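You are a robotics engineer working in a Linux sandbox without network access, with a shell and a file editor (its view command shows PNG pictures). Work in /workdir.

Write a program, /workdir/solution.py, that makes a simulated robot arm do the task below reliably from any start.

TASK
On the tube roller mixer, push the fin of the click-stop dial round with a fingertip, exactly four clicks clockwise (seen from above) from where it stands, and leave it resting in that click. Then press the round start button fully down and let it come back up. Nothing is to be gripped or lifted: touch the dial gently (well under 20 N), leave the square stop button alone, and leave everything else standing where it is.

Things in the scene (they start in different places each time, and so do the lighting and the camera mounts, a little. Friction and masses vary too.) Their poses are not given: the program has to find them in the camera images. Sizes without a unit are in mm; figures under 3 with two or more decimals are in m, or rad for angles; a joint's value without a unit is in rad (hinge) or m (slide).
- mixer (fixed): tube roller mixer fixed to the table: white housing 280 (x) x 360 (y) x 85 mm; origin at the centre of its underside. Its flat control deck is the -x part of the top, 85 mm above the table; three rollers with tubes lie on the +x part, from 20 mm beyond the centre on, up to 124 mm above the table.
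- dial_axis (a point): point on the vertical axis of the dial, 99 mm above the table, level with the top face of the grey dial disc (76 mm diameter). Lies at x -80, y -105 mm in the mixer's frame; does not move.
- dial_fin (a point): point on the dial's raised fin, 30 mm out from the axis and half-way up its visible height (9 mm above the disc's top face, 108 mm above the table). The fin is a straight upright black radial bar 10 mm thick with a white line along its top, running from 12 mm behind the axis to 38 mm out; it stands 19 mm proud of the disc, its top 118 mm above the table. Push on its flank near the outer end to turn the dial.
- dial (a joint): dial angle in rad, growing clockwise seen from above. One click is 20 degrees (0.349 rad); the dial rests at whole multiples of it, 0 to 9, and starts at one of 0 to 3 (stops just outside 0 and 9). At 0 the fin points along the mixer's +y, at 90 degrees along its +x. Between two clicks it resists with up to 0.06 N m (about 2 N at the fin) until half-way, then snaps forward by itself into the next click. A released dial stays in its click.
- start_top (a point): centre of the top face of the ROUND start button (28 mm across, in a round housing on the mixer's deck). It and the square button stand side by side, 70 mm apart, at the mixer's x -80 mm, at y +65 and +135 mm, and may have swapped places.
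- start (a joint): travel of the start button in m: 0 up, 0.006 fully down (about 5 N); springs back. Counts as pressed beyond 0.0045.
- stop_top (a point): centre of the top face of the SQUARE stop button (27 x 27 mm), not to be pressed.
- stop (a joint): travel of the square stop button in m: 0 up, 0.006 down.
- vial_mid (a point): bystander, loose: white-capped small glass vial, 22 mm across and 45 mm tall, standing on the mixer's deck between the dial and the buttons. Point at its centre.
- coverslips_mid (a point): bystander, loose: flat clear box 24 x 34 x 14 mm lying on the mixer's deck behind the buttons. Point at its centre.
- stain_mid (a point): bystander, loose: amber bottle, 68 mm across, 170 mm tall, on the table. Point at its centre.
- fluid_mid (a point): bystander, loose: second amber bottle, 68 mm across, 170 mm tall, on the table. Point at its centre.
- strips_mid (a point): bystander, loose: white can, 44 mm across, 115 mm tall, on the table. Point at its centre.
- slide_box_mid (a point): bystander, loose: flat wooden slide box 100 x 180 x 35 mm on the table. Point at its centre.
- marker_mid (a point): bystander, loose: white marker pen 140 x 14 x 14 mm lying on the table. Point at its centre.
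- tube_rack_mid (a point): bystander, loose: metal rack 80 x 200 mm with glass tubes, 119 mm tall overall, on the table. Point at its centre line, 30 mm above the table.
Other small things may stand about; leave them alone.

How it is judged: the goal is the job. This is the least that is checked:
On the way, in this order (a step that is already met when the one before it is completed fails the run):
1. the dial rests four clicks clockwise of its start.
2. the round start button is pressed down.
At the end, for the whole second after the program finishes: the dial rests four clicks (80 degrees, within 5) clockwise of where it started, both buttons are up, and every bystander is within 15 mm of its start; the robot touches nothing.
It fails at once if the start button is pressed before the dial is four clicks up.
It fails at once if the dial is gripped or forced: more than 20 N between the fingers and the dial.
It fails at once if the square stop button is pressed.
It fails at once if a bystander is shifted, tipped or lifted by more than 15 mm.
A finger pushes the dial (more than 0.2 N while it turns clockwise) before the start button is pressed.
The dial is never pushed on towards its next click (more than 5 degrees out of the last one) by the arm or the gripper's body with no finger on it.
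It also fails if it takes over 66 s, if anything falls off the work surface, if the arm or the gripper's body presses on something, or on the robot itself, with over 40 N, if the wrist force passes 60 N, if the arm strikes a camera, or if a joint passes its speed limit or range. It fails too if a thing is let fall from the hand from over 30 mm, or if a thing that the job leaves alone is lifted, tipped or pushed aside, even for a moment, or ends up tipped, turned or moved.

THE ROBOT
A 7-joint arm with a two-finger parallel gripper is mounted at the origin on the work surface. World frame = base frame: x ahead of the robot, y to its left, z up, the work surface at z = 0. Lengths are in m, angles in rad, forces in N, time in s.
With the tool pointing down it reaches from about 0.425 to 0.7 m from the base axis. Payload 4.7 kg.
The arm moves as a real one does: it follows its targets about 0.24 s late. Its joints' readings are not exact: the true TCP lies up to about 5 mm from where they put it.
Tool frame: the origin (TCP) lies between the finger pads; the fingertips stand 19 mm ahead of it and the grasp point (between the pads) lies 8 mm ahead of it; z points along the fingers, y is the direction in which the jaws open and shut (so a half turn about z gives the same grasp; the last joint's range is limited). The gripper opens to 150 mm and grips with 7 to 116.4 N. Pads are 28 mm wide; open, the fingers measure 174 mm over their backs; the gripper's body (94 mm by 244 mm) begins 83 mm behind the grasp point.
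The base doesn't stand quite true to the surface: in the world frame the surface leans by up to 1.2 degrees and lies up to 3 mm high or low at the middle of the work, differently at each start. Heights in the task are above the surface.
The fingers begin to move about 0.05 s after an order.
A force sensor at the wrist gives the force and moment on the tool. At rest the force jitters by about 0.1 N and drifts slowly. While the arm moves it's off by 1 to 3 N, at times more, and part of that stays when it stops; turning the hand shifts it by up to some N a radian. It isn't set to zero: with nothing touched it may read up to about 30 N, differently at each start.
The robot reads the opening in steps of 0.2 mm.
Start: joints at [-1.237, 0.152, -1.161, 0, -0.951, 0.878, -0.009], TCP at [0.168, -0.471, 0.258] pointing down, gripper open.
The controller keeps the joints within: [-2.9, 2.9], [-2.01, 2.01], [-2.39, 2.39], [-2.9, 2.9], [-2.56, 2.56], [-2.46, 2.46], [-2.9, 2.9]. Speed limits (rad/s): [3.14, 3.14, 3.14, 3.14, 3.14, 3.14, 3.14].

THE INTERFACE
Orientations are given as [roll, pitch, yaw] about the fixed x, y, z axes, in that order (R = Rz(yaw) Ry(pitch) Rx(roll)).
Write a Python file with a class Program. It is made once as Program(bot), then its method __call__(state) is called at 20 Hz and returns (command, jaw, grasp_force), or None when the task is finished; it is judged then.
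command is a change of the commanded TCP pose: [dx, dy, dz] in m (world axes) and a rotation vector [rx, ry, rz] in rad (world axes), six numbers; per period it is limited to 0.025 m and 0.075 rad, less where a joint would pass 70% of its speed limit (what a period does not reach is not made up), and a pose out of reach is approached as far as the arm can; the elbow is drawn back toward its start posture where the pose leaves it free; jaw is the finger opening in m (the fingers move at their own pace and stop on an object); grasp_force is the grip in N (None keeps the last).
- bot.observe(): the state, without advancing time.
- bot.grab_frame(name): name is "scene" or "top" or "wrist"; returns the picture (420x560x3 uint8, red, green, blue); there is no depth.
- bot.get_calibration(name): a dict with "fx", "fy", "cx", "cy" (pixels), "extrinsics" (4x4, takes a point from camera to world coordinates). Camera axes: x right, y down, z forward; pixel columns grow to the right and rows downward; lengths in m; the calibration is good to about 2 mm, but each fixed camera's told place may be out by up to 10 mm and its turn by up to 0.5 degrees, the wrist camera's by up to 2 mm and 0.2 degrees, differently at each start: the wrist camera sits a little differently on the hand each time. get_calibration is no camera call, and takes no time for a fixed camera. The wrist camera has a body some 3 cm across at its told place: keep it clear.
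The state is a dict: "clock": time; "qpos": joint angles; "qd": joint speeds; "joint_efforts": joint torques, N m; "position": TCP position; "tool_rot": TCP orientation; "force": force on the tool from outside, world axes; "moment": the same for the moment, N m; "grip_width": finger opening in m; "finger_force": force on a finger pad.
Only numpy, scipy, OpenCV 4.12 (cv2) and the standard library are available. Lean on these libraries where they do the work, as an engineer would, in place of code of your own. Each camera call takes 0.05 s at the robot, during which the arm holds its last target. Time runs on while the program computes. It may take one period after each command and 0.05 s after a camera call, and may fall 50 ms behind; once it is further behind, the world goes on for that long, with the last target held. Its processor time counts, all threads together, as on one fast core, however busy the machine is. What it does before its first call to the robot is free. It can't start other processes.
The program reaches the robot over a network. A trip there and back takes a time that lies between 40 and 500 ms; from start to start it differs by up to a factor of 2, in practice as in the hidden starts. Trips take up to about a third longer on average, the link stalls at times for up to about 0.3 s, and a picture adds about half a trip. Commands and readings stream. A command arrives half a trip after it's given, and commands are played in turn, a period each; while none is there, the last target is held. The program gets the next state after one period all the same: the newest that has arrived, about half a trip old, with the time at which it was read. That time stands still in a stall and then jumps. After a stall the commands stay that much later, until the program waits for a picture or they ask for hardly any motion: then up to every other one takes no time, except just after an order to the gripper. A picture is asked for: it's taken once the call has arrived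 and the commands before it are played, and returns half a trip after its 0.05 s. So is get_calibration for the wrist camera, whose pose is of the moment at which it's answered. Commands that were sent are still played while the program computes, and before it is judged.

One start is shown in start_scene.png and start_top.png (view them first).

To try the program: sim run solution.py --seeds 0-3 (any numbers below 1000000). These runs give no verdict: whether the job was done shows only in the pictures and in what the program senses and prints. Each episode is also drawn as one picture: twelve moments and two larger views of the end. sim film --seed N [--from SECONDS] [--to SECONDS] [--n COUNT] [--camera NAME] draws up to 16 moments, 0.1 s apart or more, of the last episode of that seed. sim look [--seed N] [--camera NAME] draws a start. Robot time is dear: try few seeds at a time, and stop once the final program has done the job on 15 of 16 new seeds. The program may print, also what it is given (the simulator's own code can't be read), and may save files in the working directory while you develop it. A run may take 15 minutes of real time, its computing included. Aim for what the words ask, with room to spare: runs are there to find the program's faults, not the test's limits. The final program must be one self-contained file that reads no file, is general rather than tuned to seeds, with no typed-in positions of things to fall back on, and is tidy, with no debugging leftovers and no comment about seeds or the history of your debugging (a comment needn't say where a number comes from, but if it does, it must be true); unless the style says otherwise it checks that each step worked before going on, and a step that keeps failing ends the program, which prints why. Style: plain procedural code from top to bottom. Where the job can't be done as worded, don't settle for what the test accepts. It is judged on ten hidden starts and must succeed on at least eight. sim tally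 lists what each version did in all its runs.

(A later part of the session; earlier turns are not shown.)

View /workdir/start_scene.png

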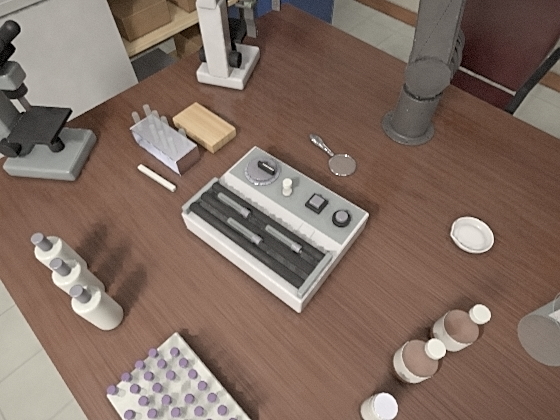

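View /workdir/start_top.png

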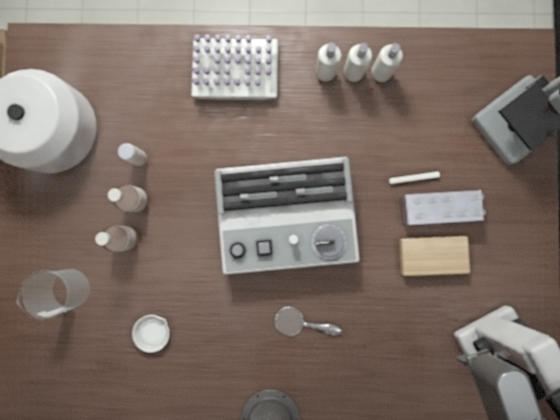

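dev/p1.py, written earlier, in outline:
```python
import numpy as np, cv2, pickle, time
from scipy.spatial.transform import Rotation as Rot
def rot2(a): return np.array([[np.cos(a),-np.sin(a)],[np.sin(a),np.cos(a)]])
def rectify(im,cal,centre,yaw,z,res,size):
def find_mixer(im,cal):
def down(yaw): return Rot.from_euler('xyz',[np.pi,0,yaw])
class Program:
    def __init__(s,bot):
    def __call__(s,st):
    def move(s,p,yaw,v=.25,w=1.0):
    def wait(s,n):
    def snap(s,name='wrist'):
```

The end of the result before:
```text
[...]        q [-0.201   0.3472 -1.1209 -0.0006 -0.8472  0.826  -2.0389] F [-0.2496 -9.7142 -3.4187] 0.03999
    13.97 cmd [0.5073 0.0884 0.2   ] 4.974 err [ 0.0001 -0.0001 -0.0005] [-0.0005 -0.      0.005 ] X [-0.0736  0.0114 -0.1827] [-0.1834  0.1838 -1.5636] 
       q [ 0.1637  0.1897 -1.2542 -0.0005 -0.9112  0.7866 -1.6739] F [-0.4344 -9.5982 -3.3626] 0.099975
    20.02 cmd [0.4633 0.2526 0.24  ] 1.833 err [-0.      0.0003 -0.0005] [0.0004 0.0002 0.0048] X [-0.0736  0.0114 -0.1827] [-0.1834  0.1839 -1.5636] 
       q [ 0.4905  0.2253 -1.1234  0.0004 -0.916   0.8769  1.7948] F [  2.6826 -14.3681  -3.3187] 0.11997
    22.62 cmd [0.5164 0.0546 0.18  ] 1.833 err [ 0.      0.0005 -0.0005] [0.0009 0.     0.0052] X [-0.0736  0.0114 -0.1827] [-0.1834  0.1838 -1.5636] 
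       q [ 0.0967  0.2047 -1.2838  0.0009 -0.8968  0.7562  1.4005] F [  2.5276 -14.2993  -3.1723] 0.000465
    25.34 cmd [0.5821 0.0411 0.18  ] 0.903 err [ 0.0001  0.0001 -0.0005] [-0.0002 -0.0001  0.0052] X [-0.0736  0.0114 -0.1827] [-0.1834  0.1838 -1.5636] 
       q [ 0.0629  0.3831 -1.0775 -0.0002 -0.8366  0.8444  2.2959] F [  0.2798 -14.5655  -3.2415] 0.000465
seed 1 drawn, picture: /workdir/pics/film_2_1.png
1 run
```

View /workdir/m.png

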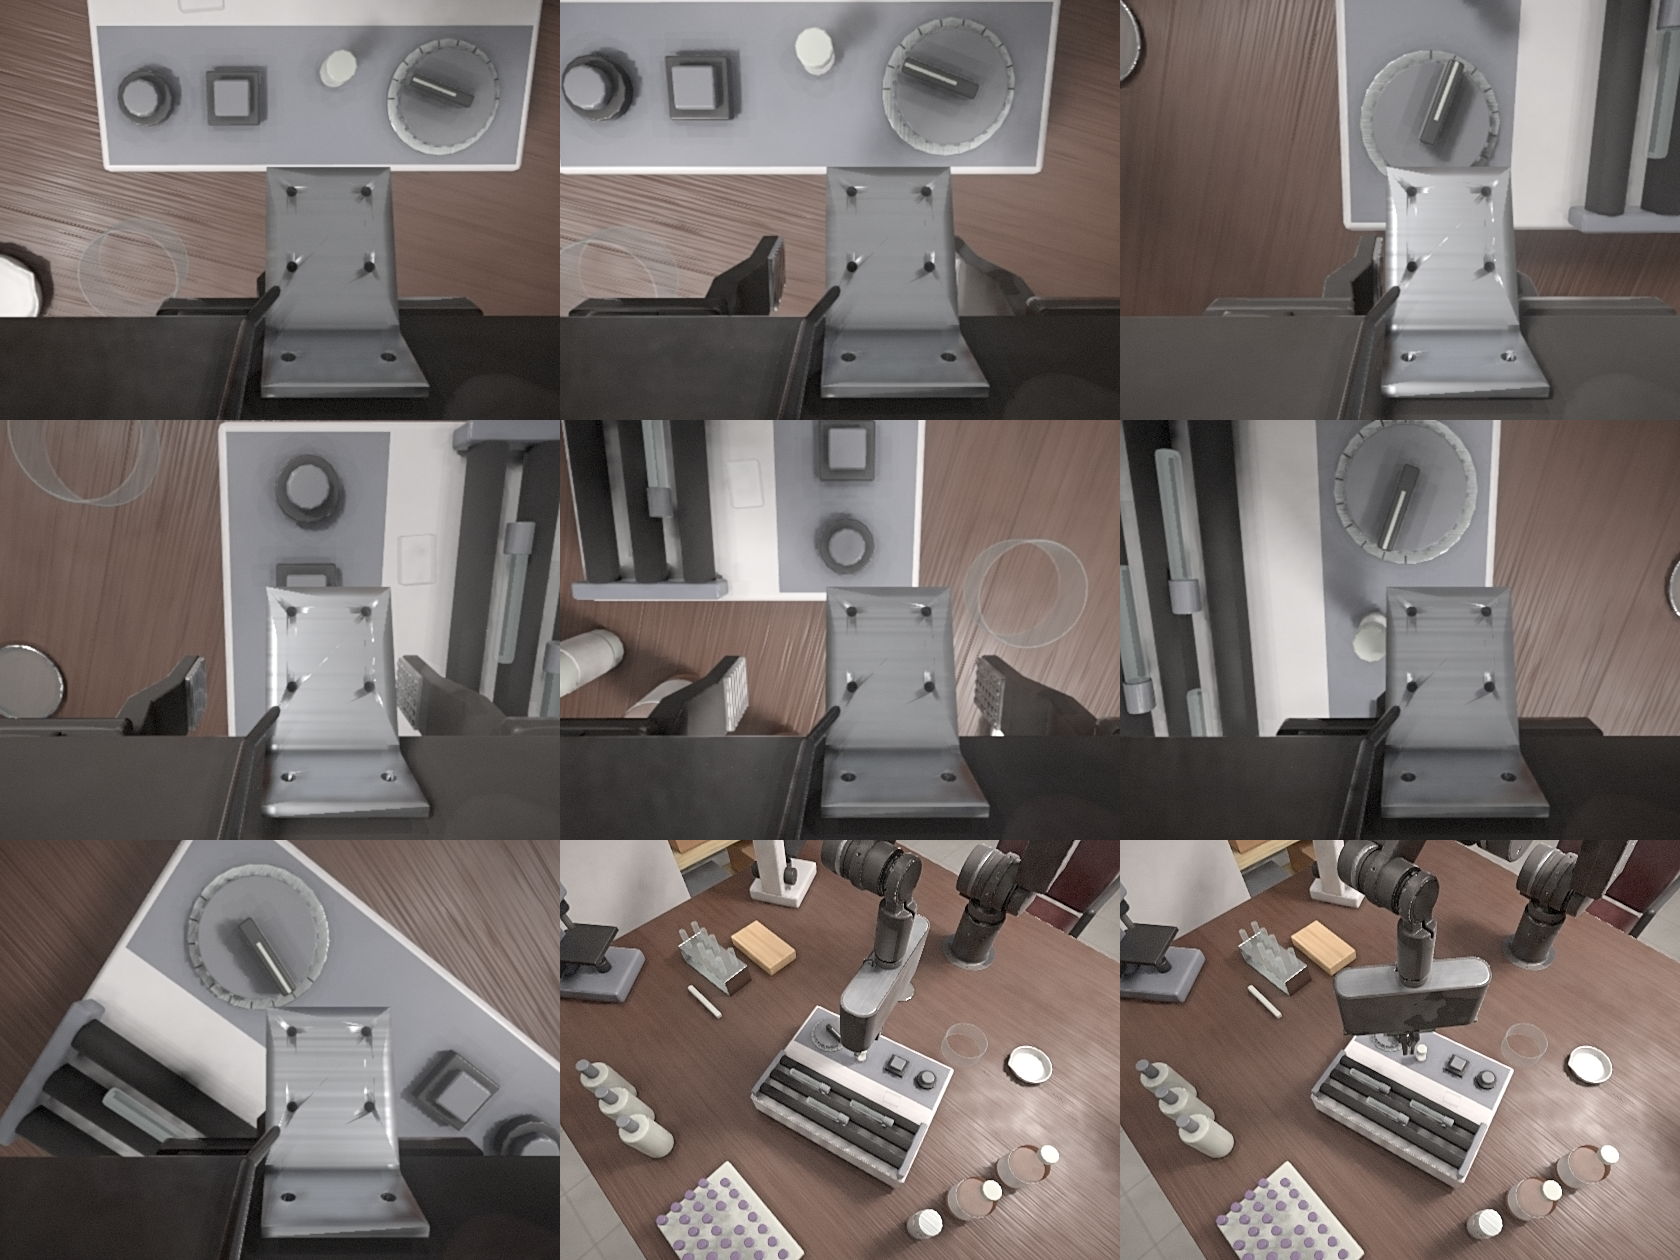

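```bash
cd /workdir; cat > dev/r1.py <<'E'
import sys;sys.path.insert(0,'dev')
from p1 import *
P,log,c,psi=pickle.load(open('dev/p1.pkl','rb'))
W=[p for p in P if p[0]=='wrist'][1:]
M=lambda x,y:c+rot2(psi)@[x,y]
a=[rectify(W[i][1],W[i][2],M(-.08,-.105),psi,.099,.0003,(400,400))[::-1,:,::-1] for i in (0,1,5,6)]
b=[rectify(W[i][1],W[i][2],M(-.08,.1),psi,.1,.0003,(400,500))[::-1,:,::-1] for i in (0,1,3,4)]
cv2.imwrite('m.png',np.vstack([np.hstack(a),np.hstack(b)]))
for st,p,y in log[:40:2]: print(st['clock'],st['position'],p,st['force'])
E
python3 dev/r1.py
```

View /workdir/m.png

View /workdir/pics/film_2_1.png

```text
0.0 [ 0.1658 -0.4672  0.2484] None [  2.2447 -13.7054  -6.2953]
0.075 [ 0.1661 -0.4678  0.25  ] [ 0.168 -0.471  0.258] [  2.9616 -14.0679  -0.7942]
0.175 [ 0.166  -0.4675  0.2492] [ 0.168 -0.471  0.258] [  3.0156 -12.753   -2.9643]
0.2667 [ 0.166  -0.4676  0.2489] [ 0.168 -0.471  0.258] [  3.188  -14.0753  -4.6397]
0.375 [ 0.1662 -0.468   0.2498] [ 0.168 -0.471  0.258] [  2.7987 -14.6103  -2.2232]
0.475 [ 0.166  -0.4676  0.2492] [ 0.168 -0.471  0.258] [  2.9023 -13.7402  -3.5157]
0.9583 [ 0.1661 -0.4679  0.2495] [ 0.1712 -0.4688  0.2584] [  3.0505 -14.1859  -2.7373]
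1.0583 [ 0.166  -0.4677  0.2491] [ 0.18   -0.4628  0.2596] [  2.4373 -14.285   -3.8125]
1.1667 [ 0.1687 -0.4666  0.2495] [ 0.1933 -0.4537  0.2614] [  1.3303 -14.3569  -5.2156]
1.2583 [ 0.1746 -0.4645  0.2525] [ 0.21   -0.4422  0.2637] [  2.1763 -14.0893  -3.6176]
1.3667 [ 0.1861 -0.4592  0.2573] [ 0.2289 -0.4292  0.2663] [  3.0141 -13.8959  -2.4486]
1.4583 [ 0.1994 -0.4522  0.2614] [ 0.249  -0.4155  0.269 ] [  3.3504 -13.1022  -4.2468]
1.5583 [ 0.2163 -0.4418  0.2651] [ 0.2691 -0.4018  0.2717] [  2.1715 -13.9603  -3.0847]
1.6583 [ 0.2338 -0.4303  0.2679] [ 0.288  -0.3888  0.2743] [  2.3078 -12.2748  -3.7867]
1.7583 [ 0.2509 -0.4181  0.2696] [ 0.3047 -0.3773  0.2766] [  2.1969 -14.0299  -3.1558]
1.8583 [ 0.2684 -0.4045  0.2702] [ 0.318  -0.3682  0.2784] [  3.265  -12.8936  -0.0319]
1.9667 [ 0.2865 -0.3899  0.2708] [ 0.3268 -0.3622  0.2796] [  3.3397 -11.8076  -3.7622]
2.0583 [ 0.3009 -0.3798  0.2742] [ 0.33 -0.36  0.28] [  2.8035 -13.0539  -2.8959]
2.1667 [ 0.3155 -0.3688  0.2775] [ 0.3304 -0.3582  0.2799] [  4.5452 -12.3666  -3.6279]
2.25 [ 0.3251 -0.3614  0.2786] [ 0.3318 -0.353   0.2795] [  6.7573 -11.5166  -3.958 ]
```

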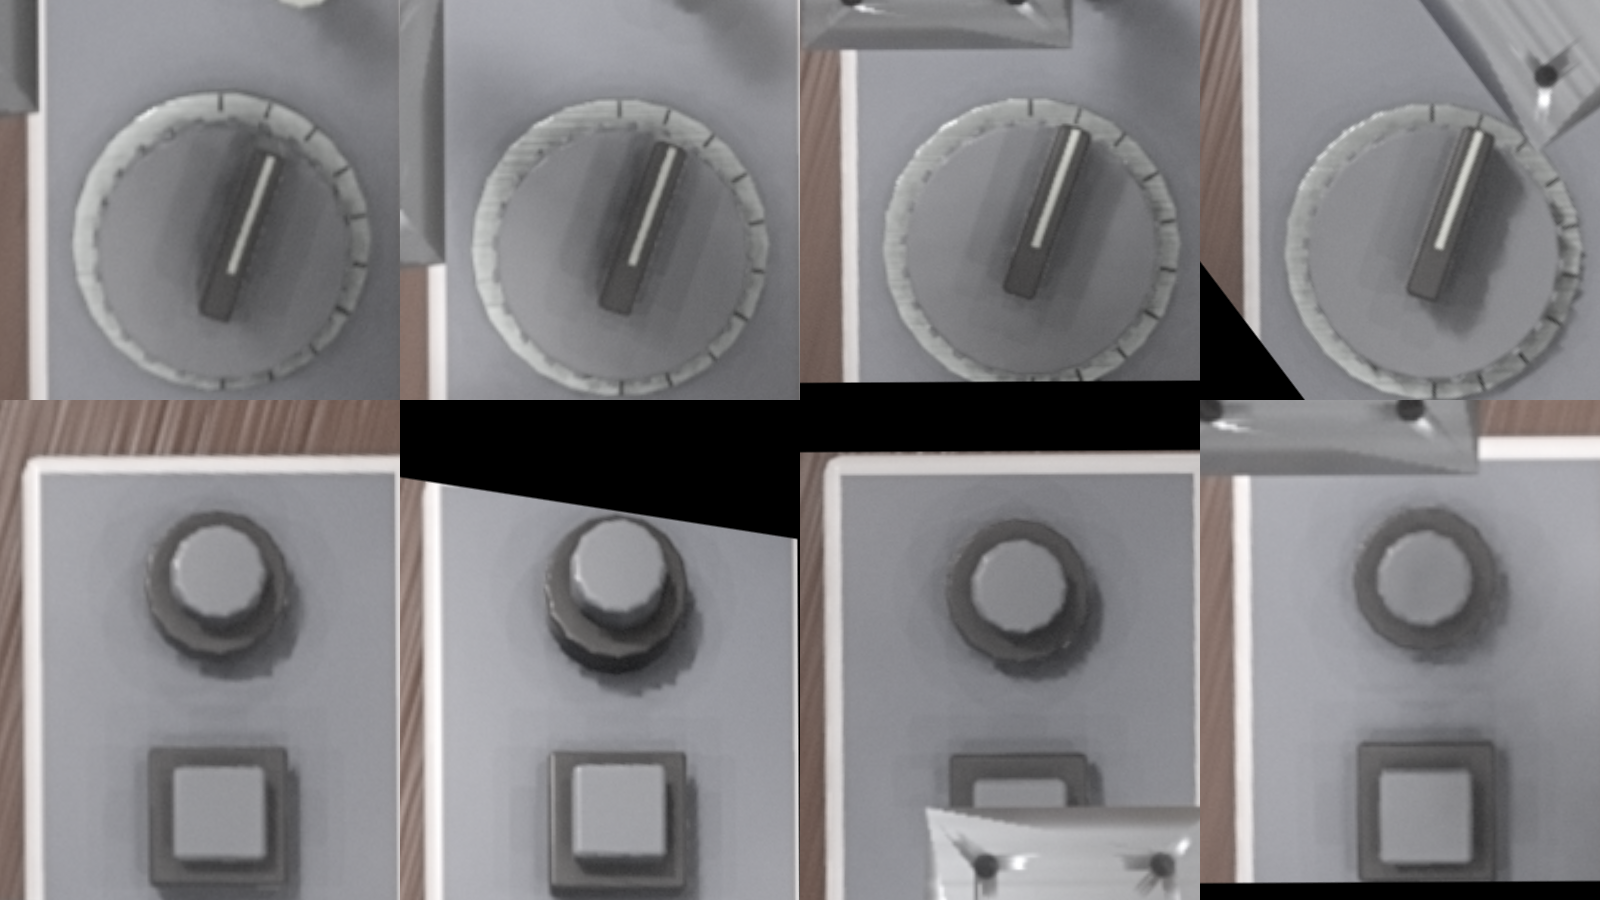

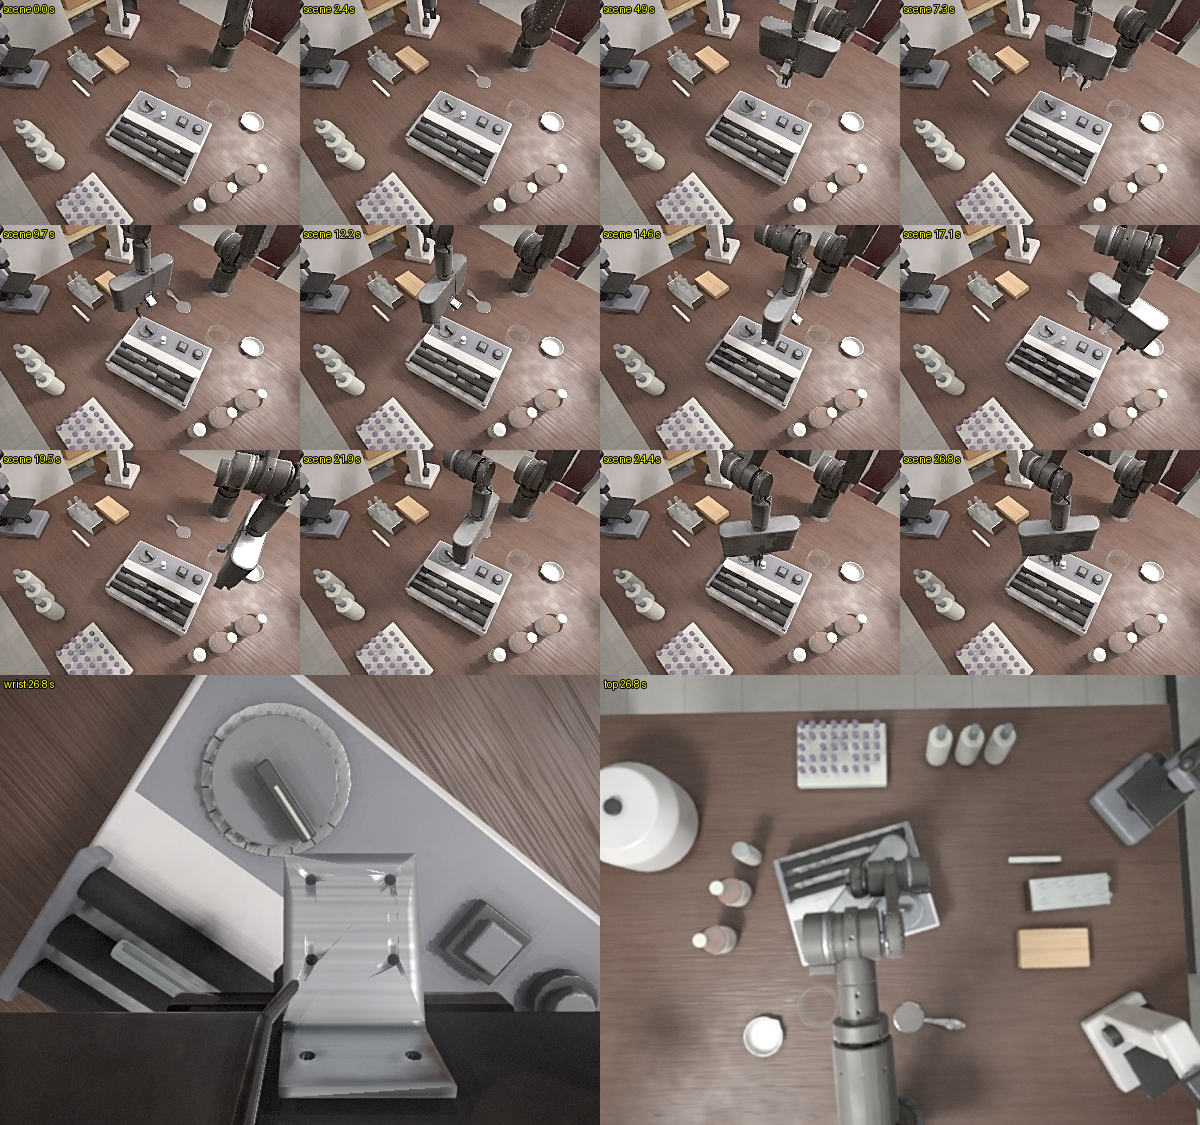

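```bash
cd /workdir; cat > dev/r2.py <<'E'
import sys;sys.path.insert(0,'dev')
from p1 import *
import itertools
P,log,c,psi=pickle.load(open('dev/p1.pkl','rb'))
W=[p for p in P if p[0]=='wrist'][1:]
M=lambda x,y:c+rot2(psi)@[x,y]
def grid(hx,hy,res): return np.meshgrid(np.arange(-round(hx/res),round(hx/res)+1)*res,np.arange(-round(hy/res),round(hy/res)+1)*res)
res=.0004
def match(p,t,centre,z,yaws,reach):
    g=p[1].min(axis=2).astype(np.float32);n=round(reach/res);best=(-1,)
    for yaw in yaws:
        v=rectify(g,p[2],centre,yaw,z,res,(t.shape[1]+2*n,t.shape[0]+2*n))
        _,s,_,loc=cv2.minMaxLoc(cv2.matchTemplate(v,t,cv2.TM_CCOEFF_NORMED))
        if s>best[0]: best=(s,centre+rot2(yaw)@(np.array(loc)-n)*res,yaw)
    return best
B=lambda t:cv2.GaussianBlur(t.astype(np.float32),(0,0),1.5)
x,y=grid(.027,.007,res)
fin=B(np.select([(abs(y)<.0015)&(x>-.012)&(x<.024),(abs(y)<.005)&(abs(x)<.025)],[1,.2],.4))
x,y=grid(.017,.017,res)
rd=B(np.hypot(x,y)<.014);sq=B(np.maximum(abs(x),abs(y))<.0135)
def tri(rs):
    A=np.zeros((3,3));b=np.zeros(3)
    for o,q in rs:
        d=(q-o)/np.linalg.norm(q-o);Q=np.eye(3)-np.outer(d,d);A+=Q;b+=Q@o
    return np.linalg.solve(A,b)
rs={};ims=[]
for i in (0,1,2,5,6):
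    t=time.time()
    s,p,a=match(W[i],fin,M(-.08,-.105),.118,psi+np.radians(np.arange(-110,110,4)),.04)
    s,p,a=match(W[i],fin,p,.118,a+np.radians(np.arange(-4,4.1,.5)),.004)
    print(i,s,p,90-np.degrees(a-psi),time.time()-t);rs[i]=(W[i][2]['extrinsics'][:3,3],np.r_[p,.118])
    ims.append(rectify(W[i][1],W[i][2],p,a,.118,.0001,(701,201))[...,::-1])
    pr=ims[-1][97:104,:,1].mean(0);th=(pr[300:500].mean()+pr[130:180].mean())/2;k=np.where(pr[150:620]>th)[0]+150;print('  line',(k[0]-350)/10,(k[-1]-350)/10, (ims[-1][:,400,1][60:140]>th).sum()/10)
for i,j in itertools.combinations(rs,2): print(i,j,tri([rs[i],rs[j]]),np.linalg.norm(rs[i][0]-rs[j][0]).round(3))
for yb in (.065,.135):
  rs={}
  for i in (0,1,3,4):
    r=[match(W[i],t,M(-.08,yb),.108,[psi],.025) for t in (rd,sq)];print(yb,i,r)
    rs[i]=(W[i][2]['extrinsics'][:3,3],np.r_[max(r,key=lambda r:r[0])[1],.108])
  for i,j in itertools.combinations(rs,2): print(i,j,tri([rs[i],rs[j]]))
cv2.imwrite('m.png',np.vstack(ims))
E
python3 dev/r2.py
```

View /workdir/m.png

```text
0 0.9054239392280579 [ 0.5508 -0.0274] 19.500000000000014 0.1188364028930664
  line -11.6 23.3 2.3
1 0.8394446969032288 [ 0.5507 -0.0286] 19.500000000000014 0.11530828475952148
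  line -10.6 26.9 2.2
2 0.7549335956573486 [ 0.5515 -0.0291] 19.0 0.1200261116027832
  line -10.4 26.6 2.2
5 0.8144021034240723 [ 0.5525 -0.0264] 20.0 0.12172150611877441
  line -10.2 26.9 2.3
6 0.8086645007133484 [ 0.5537 -0.0273] 19.0 0.12116765975952148
  line -10.3 24.1 2.2
0 1 [ 0.552  -0.0302  0.1101] 0.078
0 2 [ 0.5517 -0.0289  0.1138] 0.146
0 5 [ 0.5516 -0.0267  0.1188] 0.128
0 6 [ 0.5525 -0.0278  0.1158] 0.136
1 2 [ 0.5514 -0.029   0.1156] 0.072
1 5 [ 0.5514 -0.0271  0.1211] 0.055
1 6 [ 0.5523 -0.0281  0.1165] 0.062
2 5 [ 0.5533 -0.0278  0.0949] 0.033
2 6 [ 0.5545 -0.0276  0.0857] 0.024
5 6 [ 0.5535 -0.0274  0.1022] 0.011
0.065 0 [(0.8437324166297913, array([0.5031, 0.1241]), np.float64(0.2617993877991494)), (0.974100649356842, array([0.5031, 0.1241]), np.float64(0.2617993877991494))]
0.065 1 [(0.8304590582847595, array([0.5031, 0.1228]), np.float64(0.2617993877991494)), (0.9555540084838867, array([0.5031, 0.1228]), np.float64(0.2617993877991494))]
0.065 3 [(0.43542763590812683, array([0.4924, 0.1519]), np.float64(0.2617993877991494)), (0.3934519588947296, array([0.4952, 0.1522]), np.float64(0.2617993877991494))]
0.065 4 [(0.8381235599517822, array([0.5049, 0.1254]), np.float64(0.2617993877991494)), (0.9590734839439392, array([0.5053, 0.1255]), np.float64(0.2617993877991494))]
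0 1 [0.503  0.1247 0.1028]
0 3 [ 0.5037  0.1487 -0.0897]
0 4 [0.5043 0.1247 0.1043]
1 3 [0.4986 0.151  0.028 ]
1 4 [0.5042 0.1245 0.1037]
3 4 [0.4922 0.1533 0.25  ]
0.135 0 [(0.8430092930793762, array([0.4846, 0.1916]), np.float64(0.2617993877991494)), (0.6720267534255981, array([0.4842, 0.1915]), np.float64(0.2617993877991494))]
0.135 1 [(0.7635093331336975, array([0.4848, 0.1909]), np.float64(0.2617993877991494)), (0.6845133900642395, array([0.4838, 0.1931]), np.float64(0.2617993877991494))]
0.135 3 [(0.8765806555747986, array([0.4853, 0.1893]), np.float64(0.2617993877991494)), (0.7043209075927734, array([0.4853, 0.1893]), np.float64(0.2617993877991494))]
0.135 4 [(0.8635098338127136, array([0.4867, 0.193 ]), np.float64(0.2617993877991494)), (0.6788873076438904, array([0.4867, 0.193 ]), np.float64(0.2617993877991494))]
0 1 [0.4845 0.1926 0.1051]
0 3 [0.4851 0.1881 0.1184]
0 4 [0.4855 0.193  0.1042]
1 3 [0.4852 0.1889 0.1112]
1 4 [0.4856 0.193  0.1047]
3 4 [0.4861 0.1939 0.0712]
```

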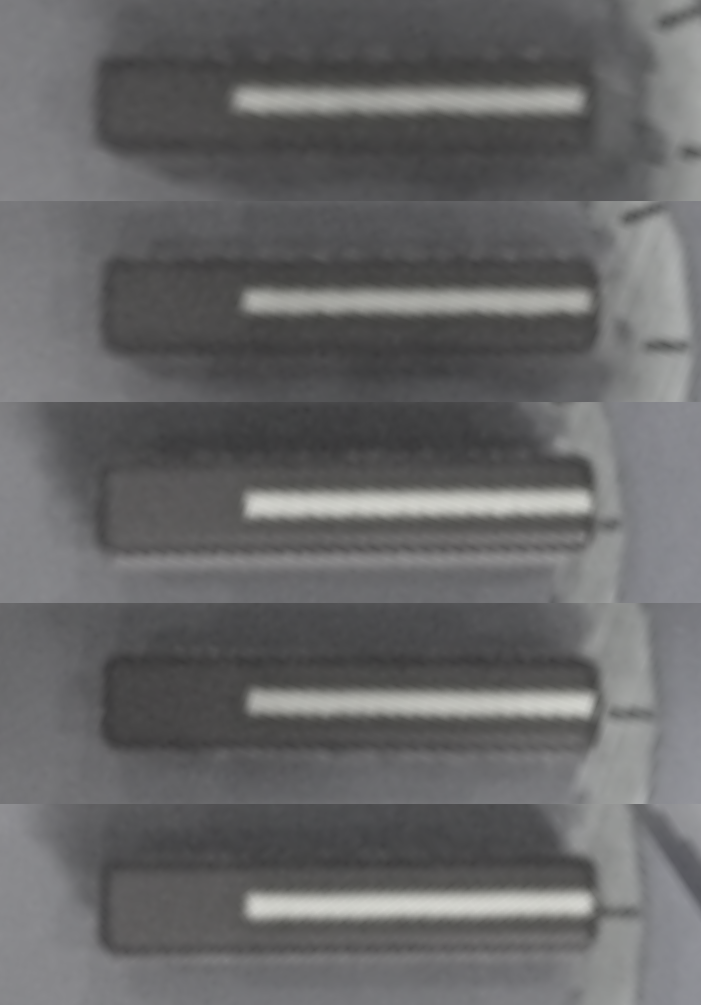

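```bash
cd /workdir; cat > dev/r3.py <<'E'
import sys;sys.path.insert(0,'dev')
from p1 import *
P,log,c,psi=pickle.load(open('dev/p1.pkl','rb'))
for st,p,y in log:
    if 4.3<st['clock']<8 : print(round(st['clock'],2),(st['position']-p)*1000,st['force'].round(1),abs(st['qd']).max().round(3))
W=[p for p in P if p[0]=='wrist']
ims=[]
for i in (2,4,5,0):
  n,im,cal,st=W[i]
  T=np.eye(4);T[:3,3]=st['position'];T[:3,:3]=Rot.from_euler('xyz',st['tool_rot']).as_matrix()
  X=np.linalg.inv(cal['extrinsics'])@T
  K=np.array([[cal['fx'],0,cal['cx']],[0,cal['fy'],cal['cy']],[0,0,1]])
  big=cv2.resize(im[...,::-1],None,fx=3,fy=3,interpolation=cv2.INTER_CUBIC)
  w=st['grip_width']/2
  for s in (1,-1):
    for x in (-.014,.014):
      for y in (w,w+.012):
        for z in (.019,.007,-.003):
          q=K@X[:3]@[x,s*y,z,1];q=(q[:2]/q[2]+.5)*3-.5
          cv2.circle(big,tuple(q.round().astype(int)),2,(0,0,255) if z==.019 else (0,255,0),-1)
  ims.append(big[660:960,200:1680])
cv2.imwrite('m.png',np.vstack(ims))
E
python3 dev/r3.py
```

View /workdir/m.png

```text
4.32 [-16.3582 -46.0141   2.7771] [  5.  -11.2  -3.8] 0.454
4.36 [-16.6992 -43.5426   1.6152] [  5.2 -11.2  -1.9] 0.439
4.41 [-16.425  -39.1294   0.6617] [  2.9 -10.2  -2.3] 0.423
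4.46 [-15.4402 -34.2765   0.333 ] [  3.6 -10.3  -3.2] 0.408
4.51 [-14.3955 -28.8829   0.0518] [ 3.8 -9.7 -2.6] 0.379
4.56 [-13.3247 -24.4071  -0.282 ] [  4.2 -10.5  -2.6] 0.256
4.61 [-11.9012 -20.2558  -0.4539] [  4.2 -10.4  -2.7] 0.254
4.66 [ -9.7421 -15.717   -0.4994] [  4.4 -10.2  -3.6] 0.193
4.71 [ -7.3995 -11.8277  -0.4489] [  4.6 -11.7  -3.5] 0.162
4.76 [-5.511  -8.4515 -0.4819] [  4.  -10.3  -3.2] 0.127
4.81 [-3.976  -5.9665 -0.554 ] [  3.7 -10.1  -3. ] 0.094
4.86 [-2.7882 -4.0851 -0.616 ] [ 3.8 -9.6 -3.2] 0.066
4.9 [-1.9984 -3.0108 -0.616 ] [  3.5 -10.2  -3.2] 0.046
4.96 [-1.2093 -2.0032 -0.6389] [  3.1 -10.7  -3.4] 0.027
5.02 [-0.6462 -1.3881 -0.62  ] [  3.4 -10.7  -3. ] 0.018
5.07 [-0.304  -1.0562 -0.6038] [  3.3 -10.5  -3.2] 0.011
5.11 [-0.0976 -0.8648 -0.5889] [  3.6 -10.4  -3.2] 0.009
5.16 [ 0.1089 -0.6975 -0.5746] [  3.5 -10.6  -3.2] 0.006
5.21 [ 0.2308 -0.5926 -0.5568] [  3.5 -10.3  -3.2] 0.005
5.26 [ 0.2658 -0.4981 -0.5323] [  3.7 -10.1  -3.4] 0.02
5.32 [ 0.0112 -0.4354 -0.5242] [  3.2 -10.4  -3. ] 0.013
5.37 [-0.1334 -0.4021 -0.5297] [  3.4 -10.4  -3.2] 0.004
5.41 [-0.1186 -0.3497 -0.532 ] [  3.4 -10.5  -3.3] 0.002
5.46 [-0.1249 -0.307  -0.5219] [  3.4 -10.4  -3.2] 0.001
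5.51 [-0.1056 -0.2567 -0.5307] [  3.5 -10.4  -3.2] 0.002
5.55 [-0.1241 -0.2433 -0.5313] [  3.5 -10.4  -3.1] 0.002
5.61 [-0.1197 -0.1847 -0.5256] [  3.4 -10.3  -3.2] 0.001
5.66 [-0.1336 -0.1733 -0.539 ] [  3.3 -10.4  -3.1] 0.001
6.03 [-0.3043  1.5616  0.9368] [  3.3 -10.5  -3.1] 0.001
6.09 [-1.1054  6.0661  4.7533] [  3.4 -10.4  -3.2] 0.002
6.13 [-2.3072 12.6922 10.3333] [  3.5 -10.3  -3.2] 0.023
6.18 [-3.7575 20.7665 17.1435] [  3.3 -10.4  -3.1] 0.041
6.23 [-5.3046 29.1355 24.5824] [ 2.9 -8.3 -3.1] 0.089
6.28 [-6.497  35.6391 31.9935] [ 2.  -9.6 -0.5] 0.148
6.33 [-5.9057 40.101  36.7844] [ 2.9 -9.2 -1.6] 0.21
6.38 [-5.3048 41.5687 37.4225] [ 3.3 -9.1 -2.8] 0.272
6.43 [-5.3871 39.6151 34.9051] [ 4.1 -9.1 -2.6] 0.312
6.48 [-4.9657 34.1675 29.7829] [  3.  -10.7  -4.4] 0.329
6.53 [-3.8603 27.0174 23.4973] [  3.6 -10.4  -3.7] 0.319
6.58 [-2.7343 20.1792 17.7701] [  2.9 -10.5  -3.1] 0.303
6.63 [-1.8207 13.6816 12.7208] [  4.  -11.1  -3.8] 0.287
6.68 [-1.3216  7.4649  8.7482] [  2.4 -11.7  -4.2] 0.274
6.73 [-0.9383  1.501   5.9627] [  3.2 -13.7  -2.7] 0.147
6.78 [-0.6984 -2.9639  4.046 ] [  2.7 -13.1  -4.2] 0.103
6.84 [-0.2959 -2.2993  2.6418] [  3.5 -11.7  -4.6] 0.148
6.88 [-0.0757  0.673   1.8287] [ 4.1 -5.3 -3.4] 0.066
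6.93 [-0.0894  2.0371  1.0578] [ 2.7 -8.5 -3.5] 0.065
6.99 [0.0506 3.2154 0.6457] [  3.5 -11.3  -3.4] 0.041
7.03 [0.1334 3.9152 0.3942] [  3.7 -10.9  -3.3] 0.03
7.09 [0.1301 4.6566 0.1178] [ 3.4 -9.9 -3.4] 0.02
7.13 [ 0.1464  4.9199 -0.0143] [ 3.3 -9.8 -3. ] 0.011
7.18 [ 0.1453  4.5372 -0.1185] [  3.  -10.3  -3.7] 0.037
7.23 [ 0.1445  3.7063 -0.2399] [  3.4 -10.9  -3.6] 0.031
7.28 [ 0.1242  3.1599 -0.3167] [  3.5 -10.9  -3.4] 0.021
7.33 [ 0.1137  2.6897 -0.3707] [  3.2 -10.6  -3.1] 0.021
7.38 [ 0.1198  2.2845 -0.3992] [  3.2 -10.6  -3.1] 0.016
7.43 [ 0.1253  1.9512 -0.4078] [  3.5 -10.5  -3.1] 0.014
7.48 [ 0.1236  1.6943 -0.445 ] [  3.3 -10.5  -3.2] 0.01
7.85 [ 0.0082  0.3856 -0.4615] [  3.4 -10.3  -3.2] 0.004
7.9 [-0.445   0.7462 -0.3939] [  3.5 -10.4  -3.2] 0.003
7.94 [-1.1579  1.3471 -0.273 ] [  3.6 -10.5  -3.1] 0.022
7.99 [-2.1013  2.176  -0.0839] [  3.5 -10.3  -2.9] 0.023
```

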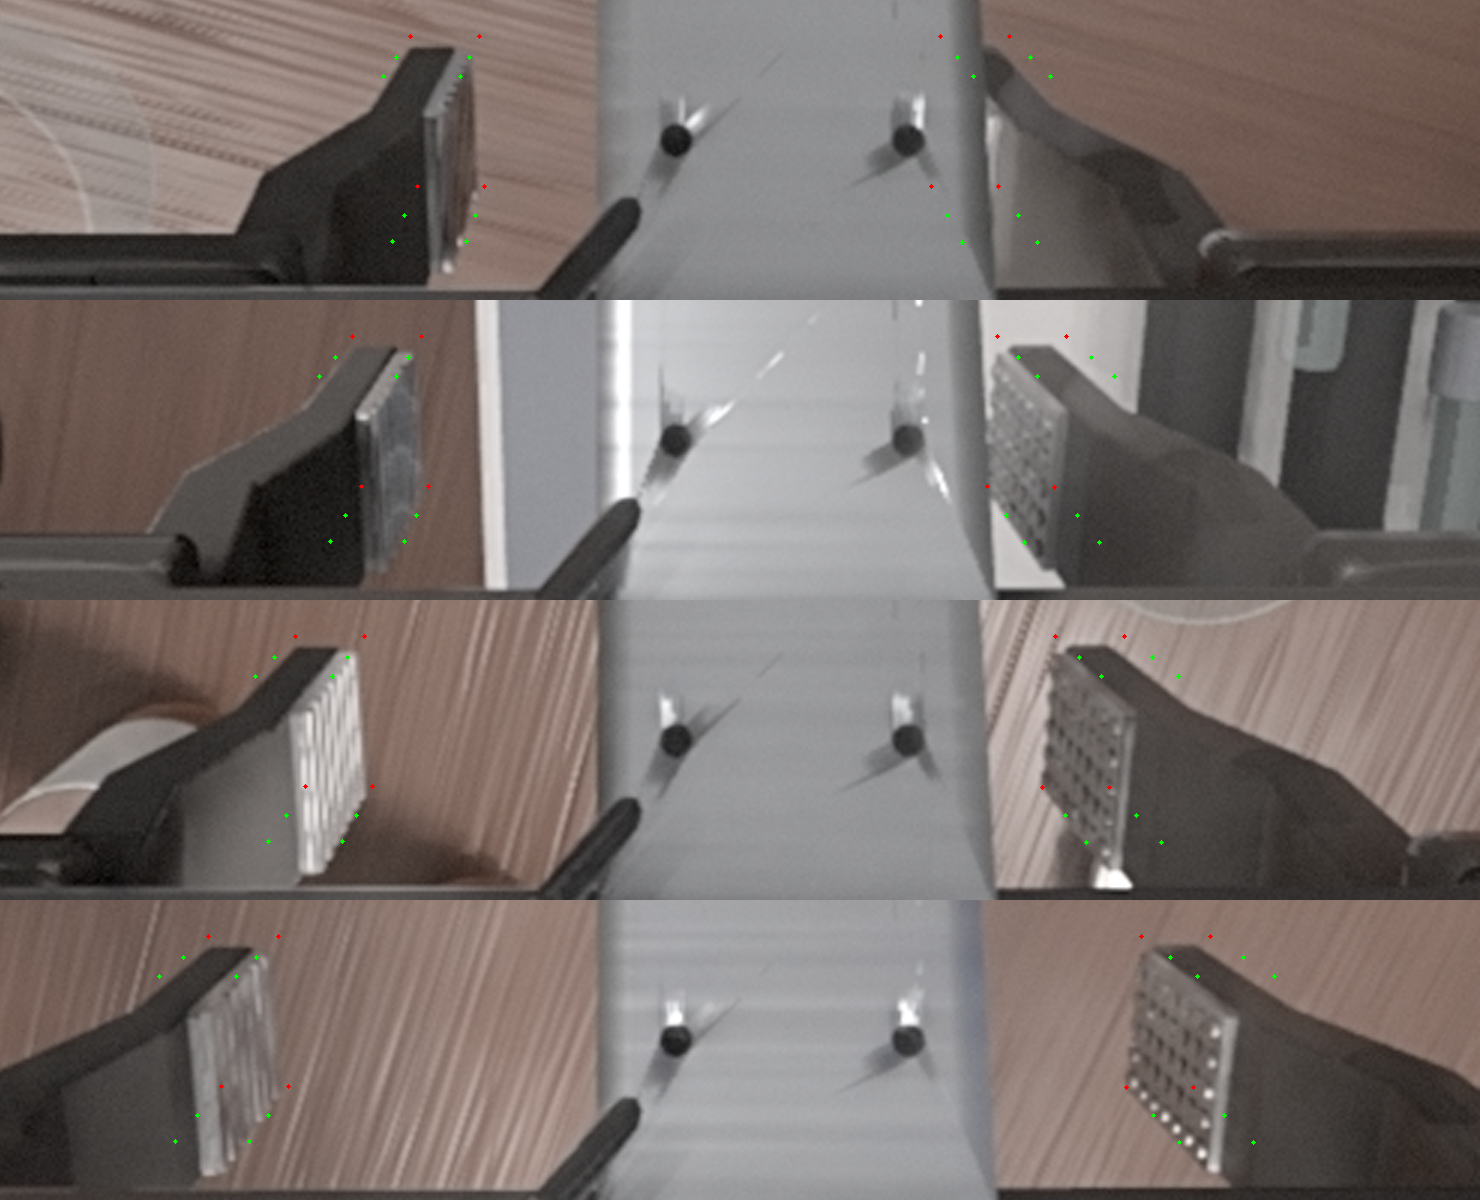

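```bash
cd /workdir; cat > solution.py <<'E'
"""Turn the mixer's dial four clicks clockwise with a fingertip, then press the round button.

The top camera gives the mixer's rough pose. The wrist camera measures the fin and the
buttons from two places each. The jaws stay shut throughout: the back of one fingertip
pushes the fin round, and the tips press the button until the wrist feels it bottom out.

The job is a generator that yields one command per period. Units are m, rad, s and N.
"""
from types import SimpleNamespace

import cv2
import numpy as np
from scipy.spatial.transform import Rotation

# The mixer, in its own frame.
DECK_Z = 0.085
ROW_X = -0.080                  # the dial and both buttons stand on this line
DIAL_Y = -0.105
BUTTON_YS = (0.065, 0.135)
BUTTON_Z = 0.106                # rough height of the caps, refined by triangulation
BUTTON_TRAVEL = 0.006
FIN_TOP_Z = 0.118
FIN_REACH = 0.038
FIN_HALF_WIDTH = 0.005
CLICK = np.radians(20)
CLICKS = 4

# The hand.
TIP_AHEAD = 0.019               # fingertips ahead of the TCP
FINGER_BACK = 0.010             # back of a shut fingertip from the tool axis
GRIP_FORCE = 20.0
PERIOD = 0.05

# Looking.
VIEW_BEHIND = 0.090             # the TCP stands this far short of what the wrist camera looks at
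VIEW_SIDES = (0.100, -0.030)    # sideways offsets of the two views of a stereo pair
DIAL_VIEW_Z = 0.215
BUTTON_VIEW_Z = 0.245
COARSE_RES = 0.004              # size of a pixel in rectified pictures
FINE_RES = 0.0004

# Pushing the fin.
PUSH_DEPTH = 0.012              # fingertips below the fin's top
PUSH_LEAD = np.radians(10)      # the finger is skewed so that it meets the fin's outer end
PUSH_INSET = 0.003              # the finger's middle lies this far inside that end
PUSH_GAP = 0.008                # clearance behind the fin on the way down and up
PUSH_RATE = np.radians(16)      # mean rate of turn
PUSH_FORCE_LIMIT = 12.0

# Pressing the button.
PRESS_STEP = 0.001
PRESS_FORCE = 9.0               # well above the spring's 5 N, so the button is on its stop


class Failure(Exception):
    """A step of the job did not work."""


# ---------------------------------------------------------------- geometry and vision

def turn(angle):
    """Rotation matrix in the plane."""
    c, s = np.cos(angle), np.sin(angle)
    return np.array([[c, -s], [s, c]])


def on_mixer(mixer, x, y, z):
    """World position of a point given in the mixer's frame."""
    return np.r_[mixer.point[:2] + turn(mixer.yaw) @ (x, y), z]


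def template_grid(half_x, half_y, res):
    nx, ny = round(half_x / res), round(half_y / res)
    return np.meshgrid(np.arange(-nx, nx + 1) * res, np.arange(-ny, ny + 1) * res)


def soften(shades):
    return cv2.GaussianBlur(shades.astype(np.float32), (0, 0), 1.2)


def mixer_template():
    """White housing on a darker table, with the grey control panel and the black rollers."""
    x, y = template_grid(0.16, 0.20, COARSE_RES)
    panel = (abs(x - ROW_X) < 0.053) & (abs(y) < 0.172)
    rollers = (x > 0.018) & (x < 0.130) & (abs(y) < 0.165)
    housing = (abs(x) < 0.140) & (abs(y) < 0.180)
    return soften(np.select([panel, rollers, housing], [0.6, 0.25, 1.0], 0.3))


def fin_template():
    """The fin's black top and white line, pointing along x, with the dial's axis at the centre."""
    x, y = template_grid(0.0376, 0.0064, FINE_RES)
    line = (abs(y) < 0.0013) & (x > 0.0021) & (x < 0.0370)
    bar = (abs(y) < FIN_HALF_WIDTH) & (x > -0.012)
    return soften(np.select([line, bar], [1.0, 0.2], 0.35))[:, x[0] > -0.0142], 0.0118


def button_templates():
    """The round and the square cap, light on their dark housings."""
    x, y = template_grid(0.017, 0.017, FINE_RES)
    return soften(np.hypot(x, y) < 0.014), soften(np.maximum(abs(x), abs(y)) < 0.0135)


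def rectify(view, centre, yaw, res, size):
    """Picture of the level plane through `centre`, with its columns counted along `yaw`."""
    axes = turn(yaw) * res
    corner = centre[:2] - axes @ (np.array(size) - 1) / 2
    plane = np.array([[*axes[0], corner[0]], [*axes[1], corner[1]], [0, 0, centre[2]], [0, 0, 1]])
    return cv2.warpPerspective(view.grey, view.projection @ plane, size,
                               flags=cv2.INTER_LINEAR | cv2.WARP_INVERSE_MAP)


def match(view, template, res, near, reach, yaws):
    """Best place and yaw of a template within `reach` of `near`, on the level plane through it."""
    margin = round(reach / res)
    size = (template.shape[1] + 2 * margin, template.shape[0] + 2 * margin)
    found = []
    for yaw in yaws:
        scores = cv2.matchTemplate(rectify(view, near, yaw, res, size), template,
                                   cv2.TM_CCOEFF_NORMED)
        _, score, _, pixel = cv2.minMaxLoc(scores)
        shift = turn(yaw) @ (np.array(pixel) - margin) * res
        found.append(SimpleNamespace(score=score, point=near + np.r_[shift, 0], yaw=yaw))
    return max(found, key=lambda f: f.score)


def triangulate(views, points):
    """Where the rays from the views' cameras through `points` meet, and by how much they miss."""
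    across = []
    for view, point in zip(views, points):
        ray = (point - view.origin) / np.linalg.norm(point - view.origin)
        across.append(np.eye(3) - np.outer(ray, ray))
    a = np.vstack(across)
    b = np.concatenate([m @ view.origin for m, view in zip(across, views)])
    point = np.linalg.lstsq(a, b, rcond=None)[0]
    return point, np.linalg.norm(a @ point - b)


def find_mixer(view):
    """The mixer's pose, searched for over the part of the table that the arm can reach."""
    template = mixer_template()
    mixer = match(view, template, COARSE_RES, np.array([0.56, 0.0, DECK_Z]), 0.25,
                  np.radians(np.arange(-60, 61, 3)))
    mixer = match(view, template, COARSE_RES, mixer.point, 0.012,
                  mixer.yaw + np.radians(np.arange(-3, 3.1, 0.5)))
    if mixer.score < 0.55:
        raise Failure(f"the mixer is not in the top picture (match {mixer.score:.2f})")
    return mixer


def find_fin(view, mixer, near):
    """Where the dial's axis meets the fin's top, and the world yaw in which the fin points."""
    template, middle = fin_template()
    fin = match(view, template, FINE_RES, near, 0.035,
                mixer.yaw + np.radians(np.arange(-100, 101, 4)))
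    fin = match(view, template, FINE_RES, fin.point, 0.003,
                fin.yaw + np.radians(np.arange(-4, 4.1, 0.5)))
    if fin.score < 0.6:
        raise Failure(f"the fin is not in the wrist picture (match {fin.score:.2f})")
    fin.point[:2] -= turn(fin.yaw) @ (middle, 0)
    return fin


def measure_dial(views, mixer):
    """The dial's axis at the height of the fin's top, and the fin's yaw, from a stereo pair."""
    near = on_mixer(mixer, ROW_X, DIAL_Y, FIN_TOP_Z)
    fins = [find_fin(view, mixer, near) for view in views]
    axis, miss = triangulate(views, [fin.point for fin in fins])
    if miss > 0.003 or abs(axis[2] - FIN_TOP_Z) > 0.015 or abs(fins[0].yaw - fins[1].yaw) > CLICK / 4:
        raise Failure("the two views of the dial disagree")
    return axis, np.mean([fin.yaw for fin in fins])


def find_round_button(view, mixer):
    """The round cap, told from the square one by matching both shapes at both places."""
    templates = button_templates()
    places = [[match(view, template, FINE_RES, on_mixer(mixer, ROW_X, y, BUTTON_Z), 0.025,
                     [mixer.yaw]) for template in templates] for y in BUTTON_YS]
    places.sort(key=lambda shapes: shapes[1].score - shapes[0].score)
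    (start, start_as_square), (stop_as_round, stop) = places
    if start.score < max(0.6, start_as_square.score) or stop.score < max(0.6, stop_as_round.score):
        raise Failure("cannot tell the round button from the square one")
    return start


def measure_button(views, mixer):
    """Centre of the round button's top, from a stereo pair."""
    top, miss = triangulate(views, [find_round_button(view, mixer).point for view in views])
    if miss > 0.003 or abs(top[2] - BUTTON_Z) > 0.015:
        raise Failure("the two views of the round button disagree")
    return top


def photograph(arm, camera):
    picture = arm.bot.grab_frame(camera)
    cal = arm.bot.get_calibration(camera)
    lens = np.array([[cal["fx"], 0, cal["cx"]], [0, cal["fy"], cal["cy"]], [0, 0, 1]])
    pose = np.array(cal["extrinsics"])
    return SimpleNamespace(grey=picture.min(axis=2).astype(np.float32), origin=pose[:3, 3],
                           projection=lens @ np.linalg.inv(pose)[:3])


# ---------------------------------------------------------------- motion
# A pose is [x, y, z, yaw] of the TCP with the tool pointing down; arm.pose is the commanded one.

def order(command):
    return command, 0.0, GRIP_FORCE


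def force_change(arm):
    return np.array(arm.state["force"]) - arm.free_force


def follow(arm, path, duration, force_limit=None):
    """Run along path(0..1), starting and stopping smoothly."""
    for u in np.linspace(0, 1, int(duration / PERIOD) + 2)[1:]:
        pose = path((1 - np.cos(np.pi * u)) / 2)
        change = pose - arm.pose
        arm.pose = pose
        yield order(np.r_[change[:3], 0, 0, change[3]])
        if force_limit and np.linalg.norm(force_change(arm)) > force_limit:
            raise Failure("the hand met more resistance than it should")


def move(arm, goal, speed=0.18, force_limit=None):
    """Go to a pose in a straight line at the given mean speed."""
    start = arm.pose
    span = goal - start
    duration = max(np.linalg.norm(span[:3]) / speed + 0.3, abs(span[3]) / 0.9)
    yield from follow(arm, lambda u: start + u * span, duration, force_limit)


def settle(arm, dwell=0.6):
    """Wait until the state shows the arm `dwell` seconds after its last command was played."""
    arm.bot.get_calibration("wrist")    # answered only after all earlier commands are played
    played = arm.bot.observe()["clock"]
    while arm.state["clock"] < played + dwell:
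        yield order(np.zeros(6))


def trim(arm):
    """Take out the offset between where the resting arm is and where it should be."""
    wanted = Rotation.from_euler("xyz", [np.pi, 0, arm.pose[3]])
    twist = (wanted * Rotation.from_euler("xyz", arm.state["tool_rot"]).inv()).as_rotvec()
    offset = arm.pose[:3] - arm.state["position"]
    if np.linalg.norm(offset) > 0.025:
        raise Failure("the arm did not reach its pose")
    for _ in range(4):
        yield order(np.r_[offset, twist] / 4)


def view_pose(mixer, side, y, z):
    """Pose that shows the row of controls at `y` in the part of the wrist picture clear of the hand."""
    return np.r_[on_mixer(mixer, ROW_X + side, y - VIEW_BEHIND, z), mixer.yaw + 1.5 * np.pi]


def look(arm, pose):
    yield from move(arm, pose)
    yield from settle(arm)
    return photograph(arm, "wrist")


# ---------------------------------------------------------------- the job

def push_pose(axis, fin_yaw, gap=0.0, lift=0.0):
    """Pose with the back of a fingertip `gap` behind the outer end of a fin pointing at `fin_yaw`."""
    corner = axis[:2] + turn(fin_yaw) @ (FIN_REACH, FIN_HALF_WIDTH)
    face_yaw = fin_yaw - PUSH_LEAD
    tcp = corner + turn(face_yaw) @ (-PUSH_INSET, FINGER_BACK + gap)
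    return np.r_[tcp, axis[2] - PUSH_DEPTH + TIP_AHEAD + lift, face_yaw + np.pi]


def push_fin(arm, axis, from_yaw, to_yaw):
    """Come down behind the fin, sweep it round to `to_yaw`, back off and rise."""
    yield from move(arm, push_pose(axis, from_yaw, PUSH_GAP, lift=0.030), speed=0.12)
    yield from settle(arm)
    arm.free_force = np.array(arm.state["force"])
    yield from move(arm, push_pose(axis, from_yaw, PUSH_GAP), 0.025, PUSH_FORCE_LIMIT)
    yield from settle(arm, 0.3)
    sweep = to_yaw - from_yaw
    yield from move(arm, push_pose(axis, from_yaw), 0.02, PUSH_FORCE_LIMIT)
    yield from follow(arm, lambda u: push_pose(axis, from_yaw + u * sweep),
                      abs(sweep) / PUSH_RATE, PUSH_FORCE_LIMIT)
    yield from settle(arm, 0.4)
    yield from move(arm, push_pose(axis, to_yaw, PUSH_GAP), speed=0.03)
    yield from move(arm, push_pose(axis, to_yaw, PUSH_GAP, lift=0.045), speed=0.08)


def press_button(arm, top):
    """Step down onto the button until it bottoms out, then rise clear of it."""
    touching = np.r_[top[:2], top[2] + TIP_AHEAD, arm.pose[3]]
    down = np.array([0, 0, -1.0, 0])
    yield from move(arm, touching - 0.015 * down, speed=0.12)
    yield from settle(arm)
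    arm.free_force = np.array(arm.state["force"])
    for depth in np.arange(-0.003, BUTTON_TRAVEL + 0.010, PRESS_STEP):
        yield from move(arm, touching + depth * down, speed=0.03)
        yield from settle(arm, 0.4)
        print(f"{depth*1000:.1f} {(touching[2]-arm.state['position'][2])*1000:.2f}", force_change(arm).round(1))
        if force_change(arm)[2] > PRESS_FORCE:
            break
    else:
        raise Failure("the start button did not bottom out")
    yield from move(arm, touching - 0.005 * down, speed=0.02)
    yield from move(arm, touching - 0.045 * down, speed=0.08)


def job(arm):
    mixer = find_mixer(photograph(arm, "top"))

    # Leave the parking place before turning the wide hand, then measure the dial.
    dial_views = [view_pose(mixer, side, DIAL_Y, DIAL_VIEW_Z) for side in VIEW_SIDES]
    yield from move(arm, arm.pose + (dial_views[0] - arm.pose) * (0.3, 0.3, 0, 0))
    first = yield from look(arm, dial_views[0])
    yield from trim(arm)
    second = yield from look(arm, dial_views[1])
    axis, fin_yaw = measure_dial([first, second], mixer)
    goal_yaw = fin_yaw - CLICKS * CLICK
    print("dial", axis, np.degrees(mixer.yaw + np.pi / 2 - fin_yaw), np.degrees(mixer.yaw))

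    yield from push_fin(arm, axis, fin_yaw, goal_yaw)
    fin = find_fin((yield from look(arm, dial_views[1])), mixer, axis)
    print("turned", np.degrees(fin_yaw - fin.yaw), fin.point - axis, fin.score)
    if abs(fin.yaw - goal_yaw) > CLICK / 4:
        raise Failure("dial")

    views = []
    for side in VIEW_SIDES[::-1]:
        views.append((yield from look(arm, view_pose(mixer, side, np.mean(BUTTON_YS), BUTTON_VIEW_Z))))
    top = measure_button(views, mixer)
    print("button", top, top[2] - axis[2])
    yield from press_button(arm, top)
    yield from settle(arm)


def run(arm):
    arm.pose = np.r_[arm.state["position"], arm.state["tool_rot"][2]]
    try:
        yield from job(arm)
    except Failure as why:
        print(f"Stopped: {why}.")
        yield from move(arm, arm.pose + (0, 0, 0.05, 0), speed=0.08)
        yield from settle(arm)


class Program:
    def __init__(self, bot):
        self.arm = SimpleNamespace(bot=bot, state=None, pose=None, free_force=None)
        self.steps = run(self.arm)

    def __call__(self, state):
        self.arm.state = state
        return next(self.steps, None)
E
cat > dev/tail.py <<'E'

import pickle as _pk, time as _tm
_P=Program; _ph=photograph; _V=[]
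def photograph(arm,camera):
    v=_ph(arm,camera); _V.append((camera,arm.bot.observe()['clock'],vars(v).copy())); return v
class Program(_P):
    def __init__(s,bot):
        super().__init__(bot); s.log=[]; _V.clear()
    def __call__(s,st):
        r=_P.__call__(s,st)
        g=s.steps;names=[]
        while g is not None and g.gi_frame is not None: names.append(g.gi_code.co_name);g=g.gi_yieldfrom
        s.log.append((dict(st),s.arm.pose.copy(),names))
        if r is None:
            f='/workdir/dev/log_%d.pkl'%(_tm.time()*10%1e7); _pk.dump((s.log,_V),open(f,'wb')); print(f)
        return r
E
cat > dev/go.sh <<'E'
cd /workdir; cat solution.py dev/tail.py > dev/logged.py; sim run dev/logged.py --seeds $1
E
cat > dev/t0.py <<'E'
import sys;sys.path.insert(0,'.')
from solution import *
import pickle
P,log,c,psi=pickle.load(open('dev/p1.pkl','rb'))
def V(p):
    class B:
        grab_frame=lambda s,n:p[1]
        get_calibration=lambda s,n:p[2]
    return photograph(SimpleNamespace(bot=B()),'x')
m=find_mixer(V(P[1]));print(m)
W=[V(p) for p in P if p[0]=='wrist'][1:]
for i in (0,1,2,5,6): print(find_fin(W[i],m,on_mixer(m,ROW_X,DIAL_Y,FIN_TOP_Z)))
print(measure_dial(W[:2],m),measure_button(W[:2],m))
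t,_=fin_template();print(t.shape)
E
python3 dev/t0.py
```

```text
namespace(score=0.8240736126899719, point=array([0.59235105, 0.09563164, 0.085     ]), yaw=np.float64(0.27052603405912107))
namespace(score=0.9210094809532166, point=array([ 0.55002049, -0.04062987,  0.118     ]), yaw=np.float64(1.5009831567151235))
namespace(score=0.9095417261123657, point=array([ 0.5497209 , -0.04152585,  0.118     ]), yaw=np.float64(1.492256510455152))
namespace(score=0.8307176232337952, point=array([ 0.55024848, -0.04222423,  0.118     ]), yaw=np.float64(1.4922565104551517))
namespace(score=0.9026949405670166, point=array([ 0.5515823, -0.0393224,  0.118    ]), yaw=np.float64(1.492256510455152))
namespace(score=0.8754452466964722, point=array([ 0.55283527, -0.04035239,  0.118     ]), yaw=np.float64(1.5009831567151235))
(array([ 0.55076241, -0.04304454,  0.11191191]), np.float64(1.4966198335851377)) [0.48447281 0.19302854 0.10455518]
(33, 130)
```

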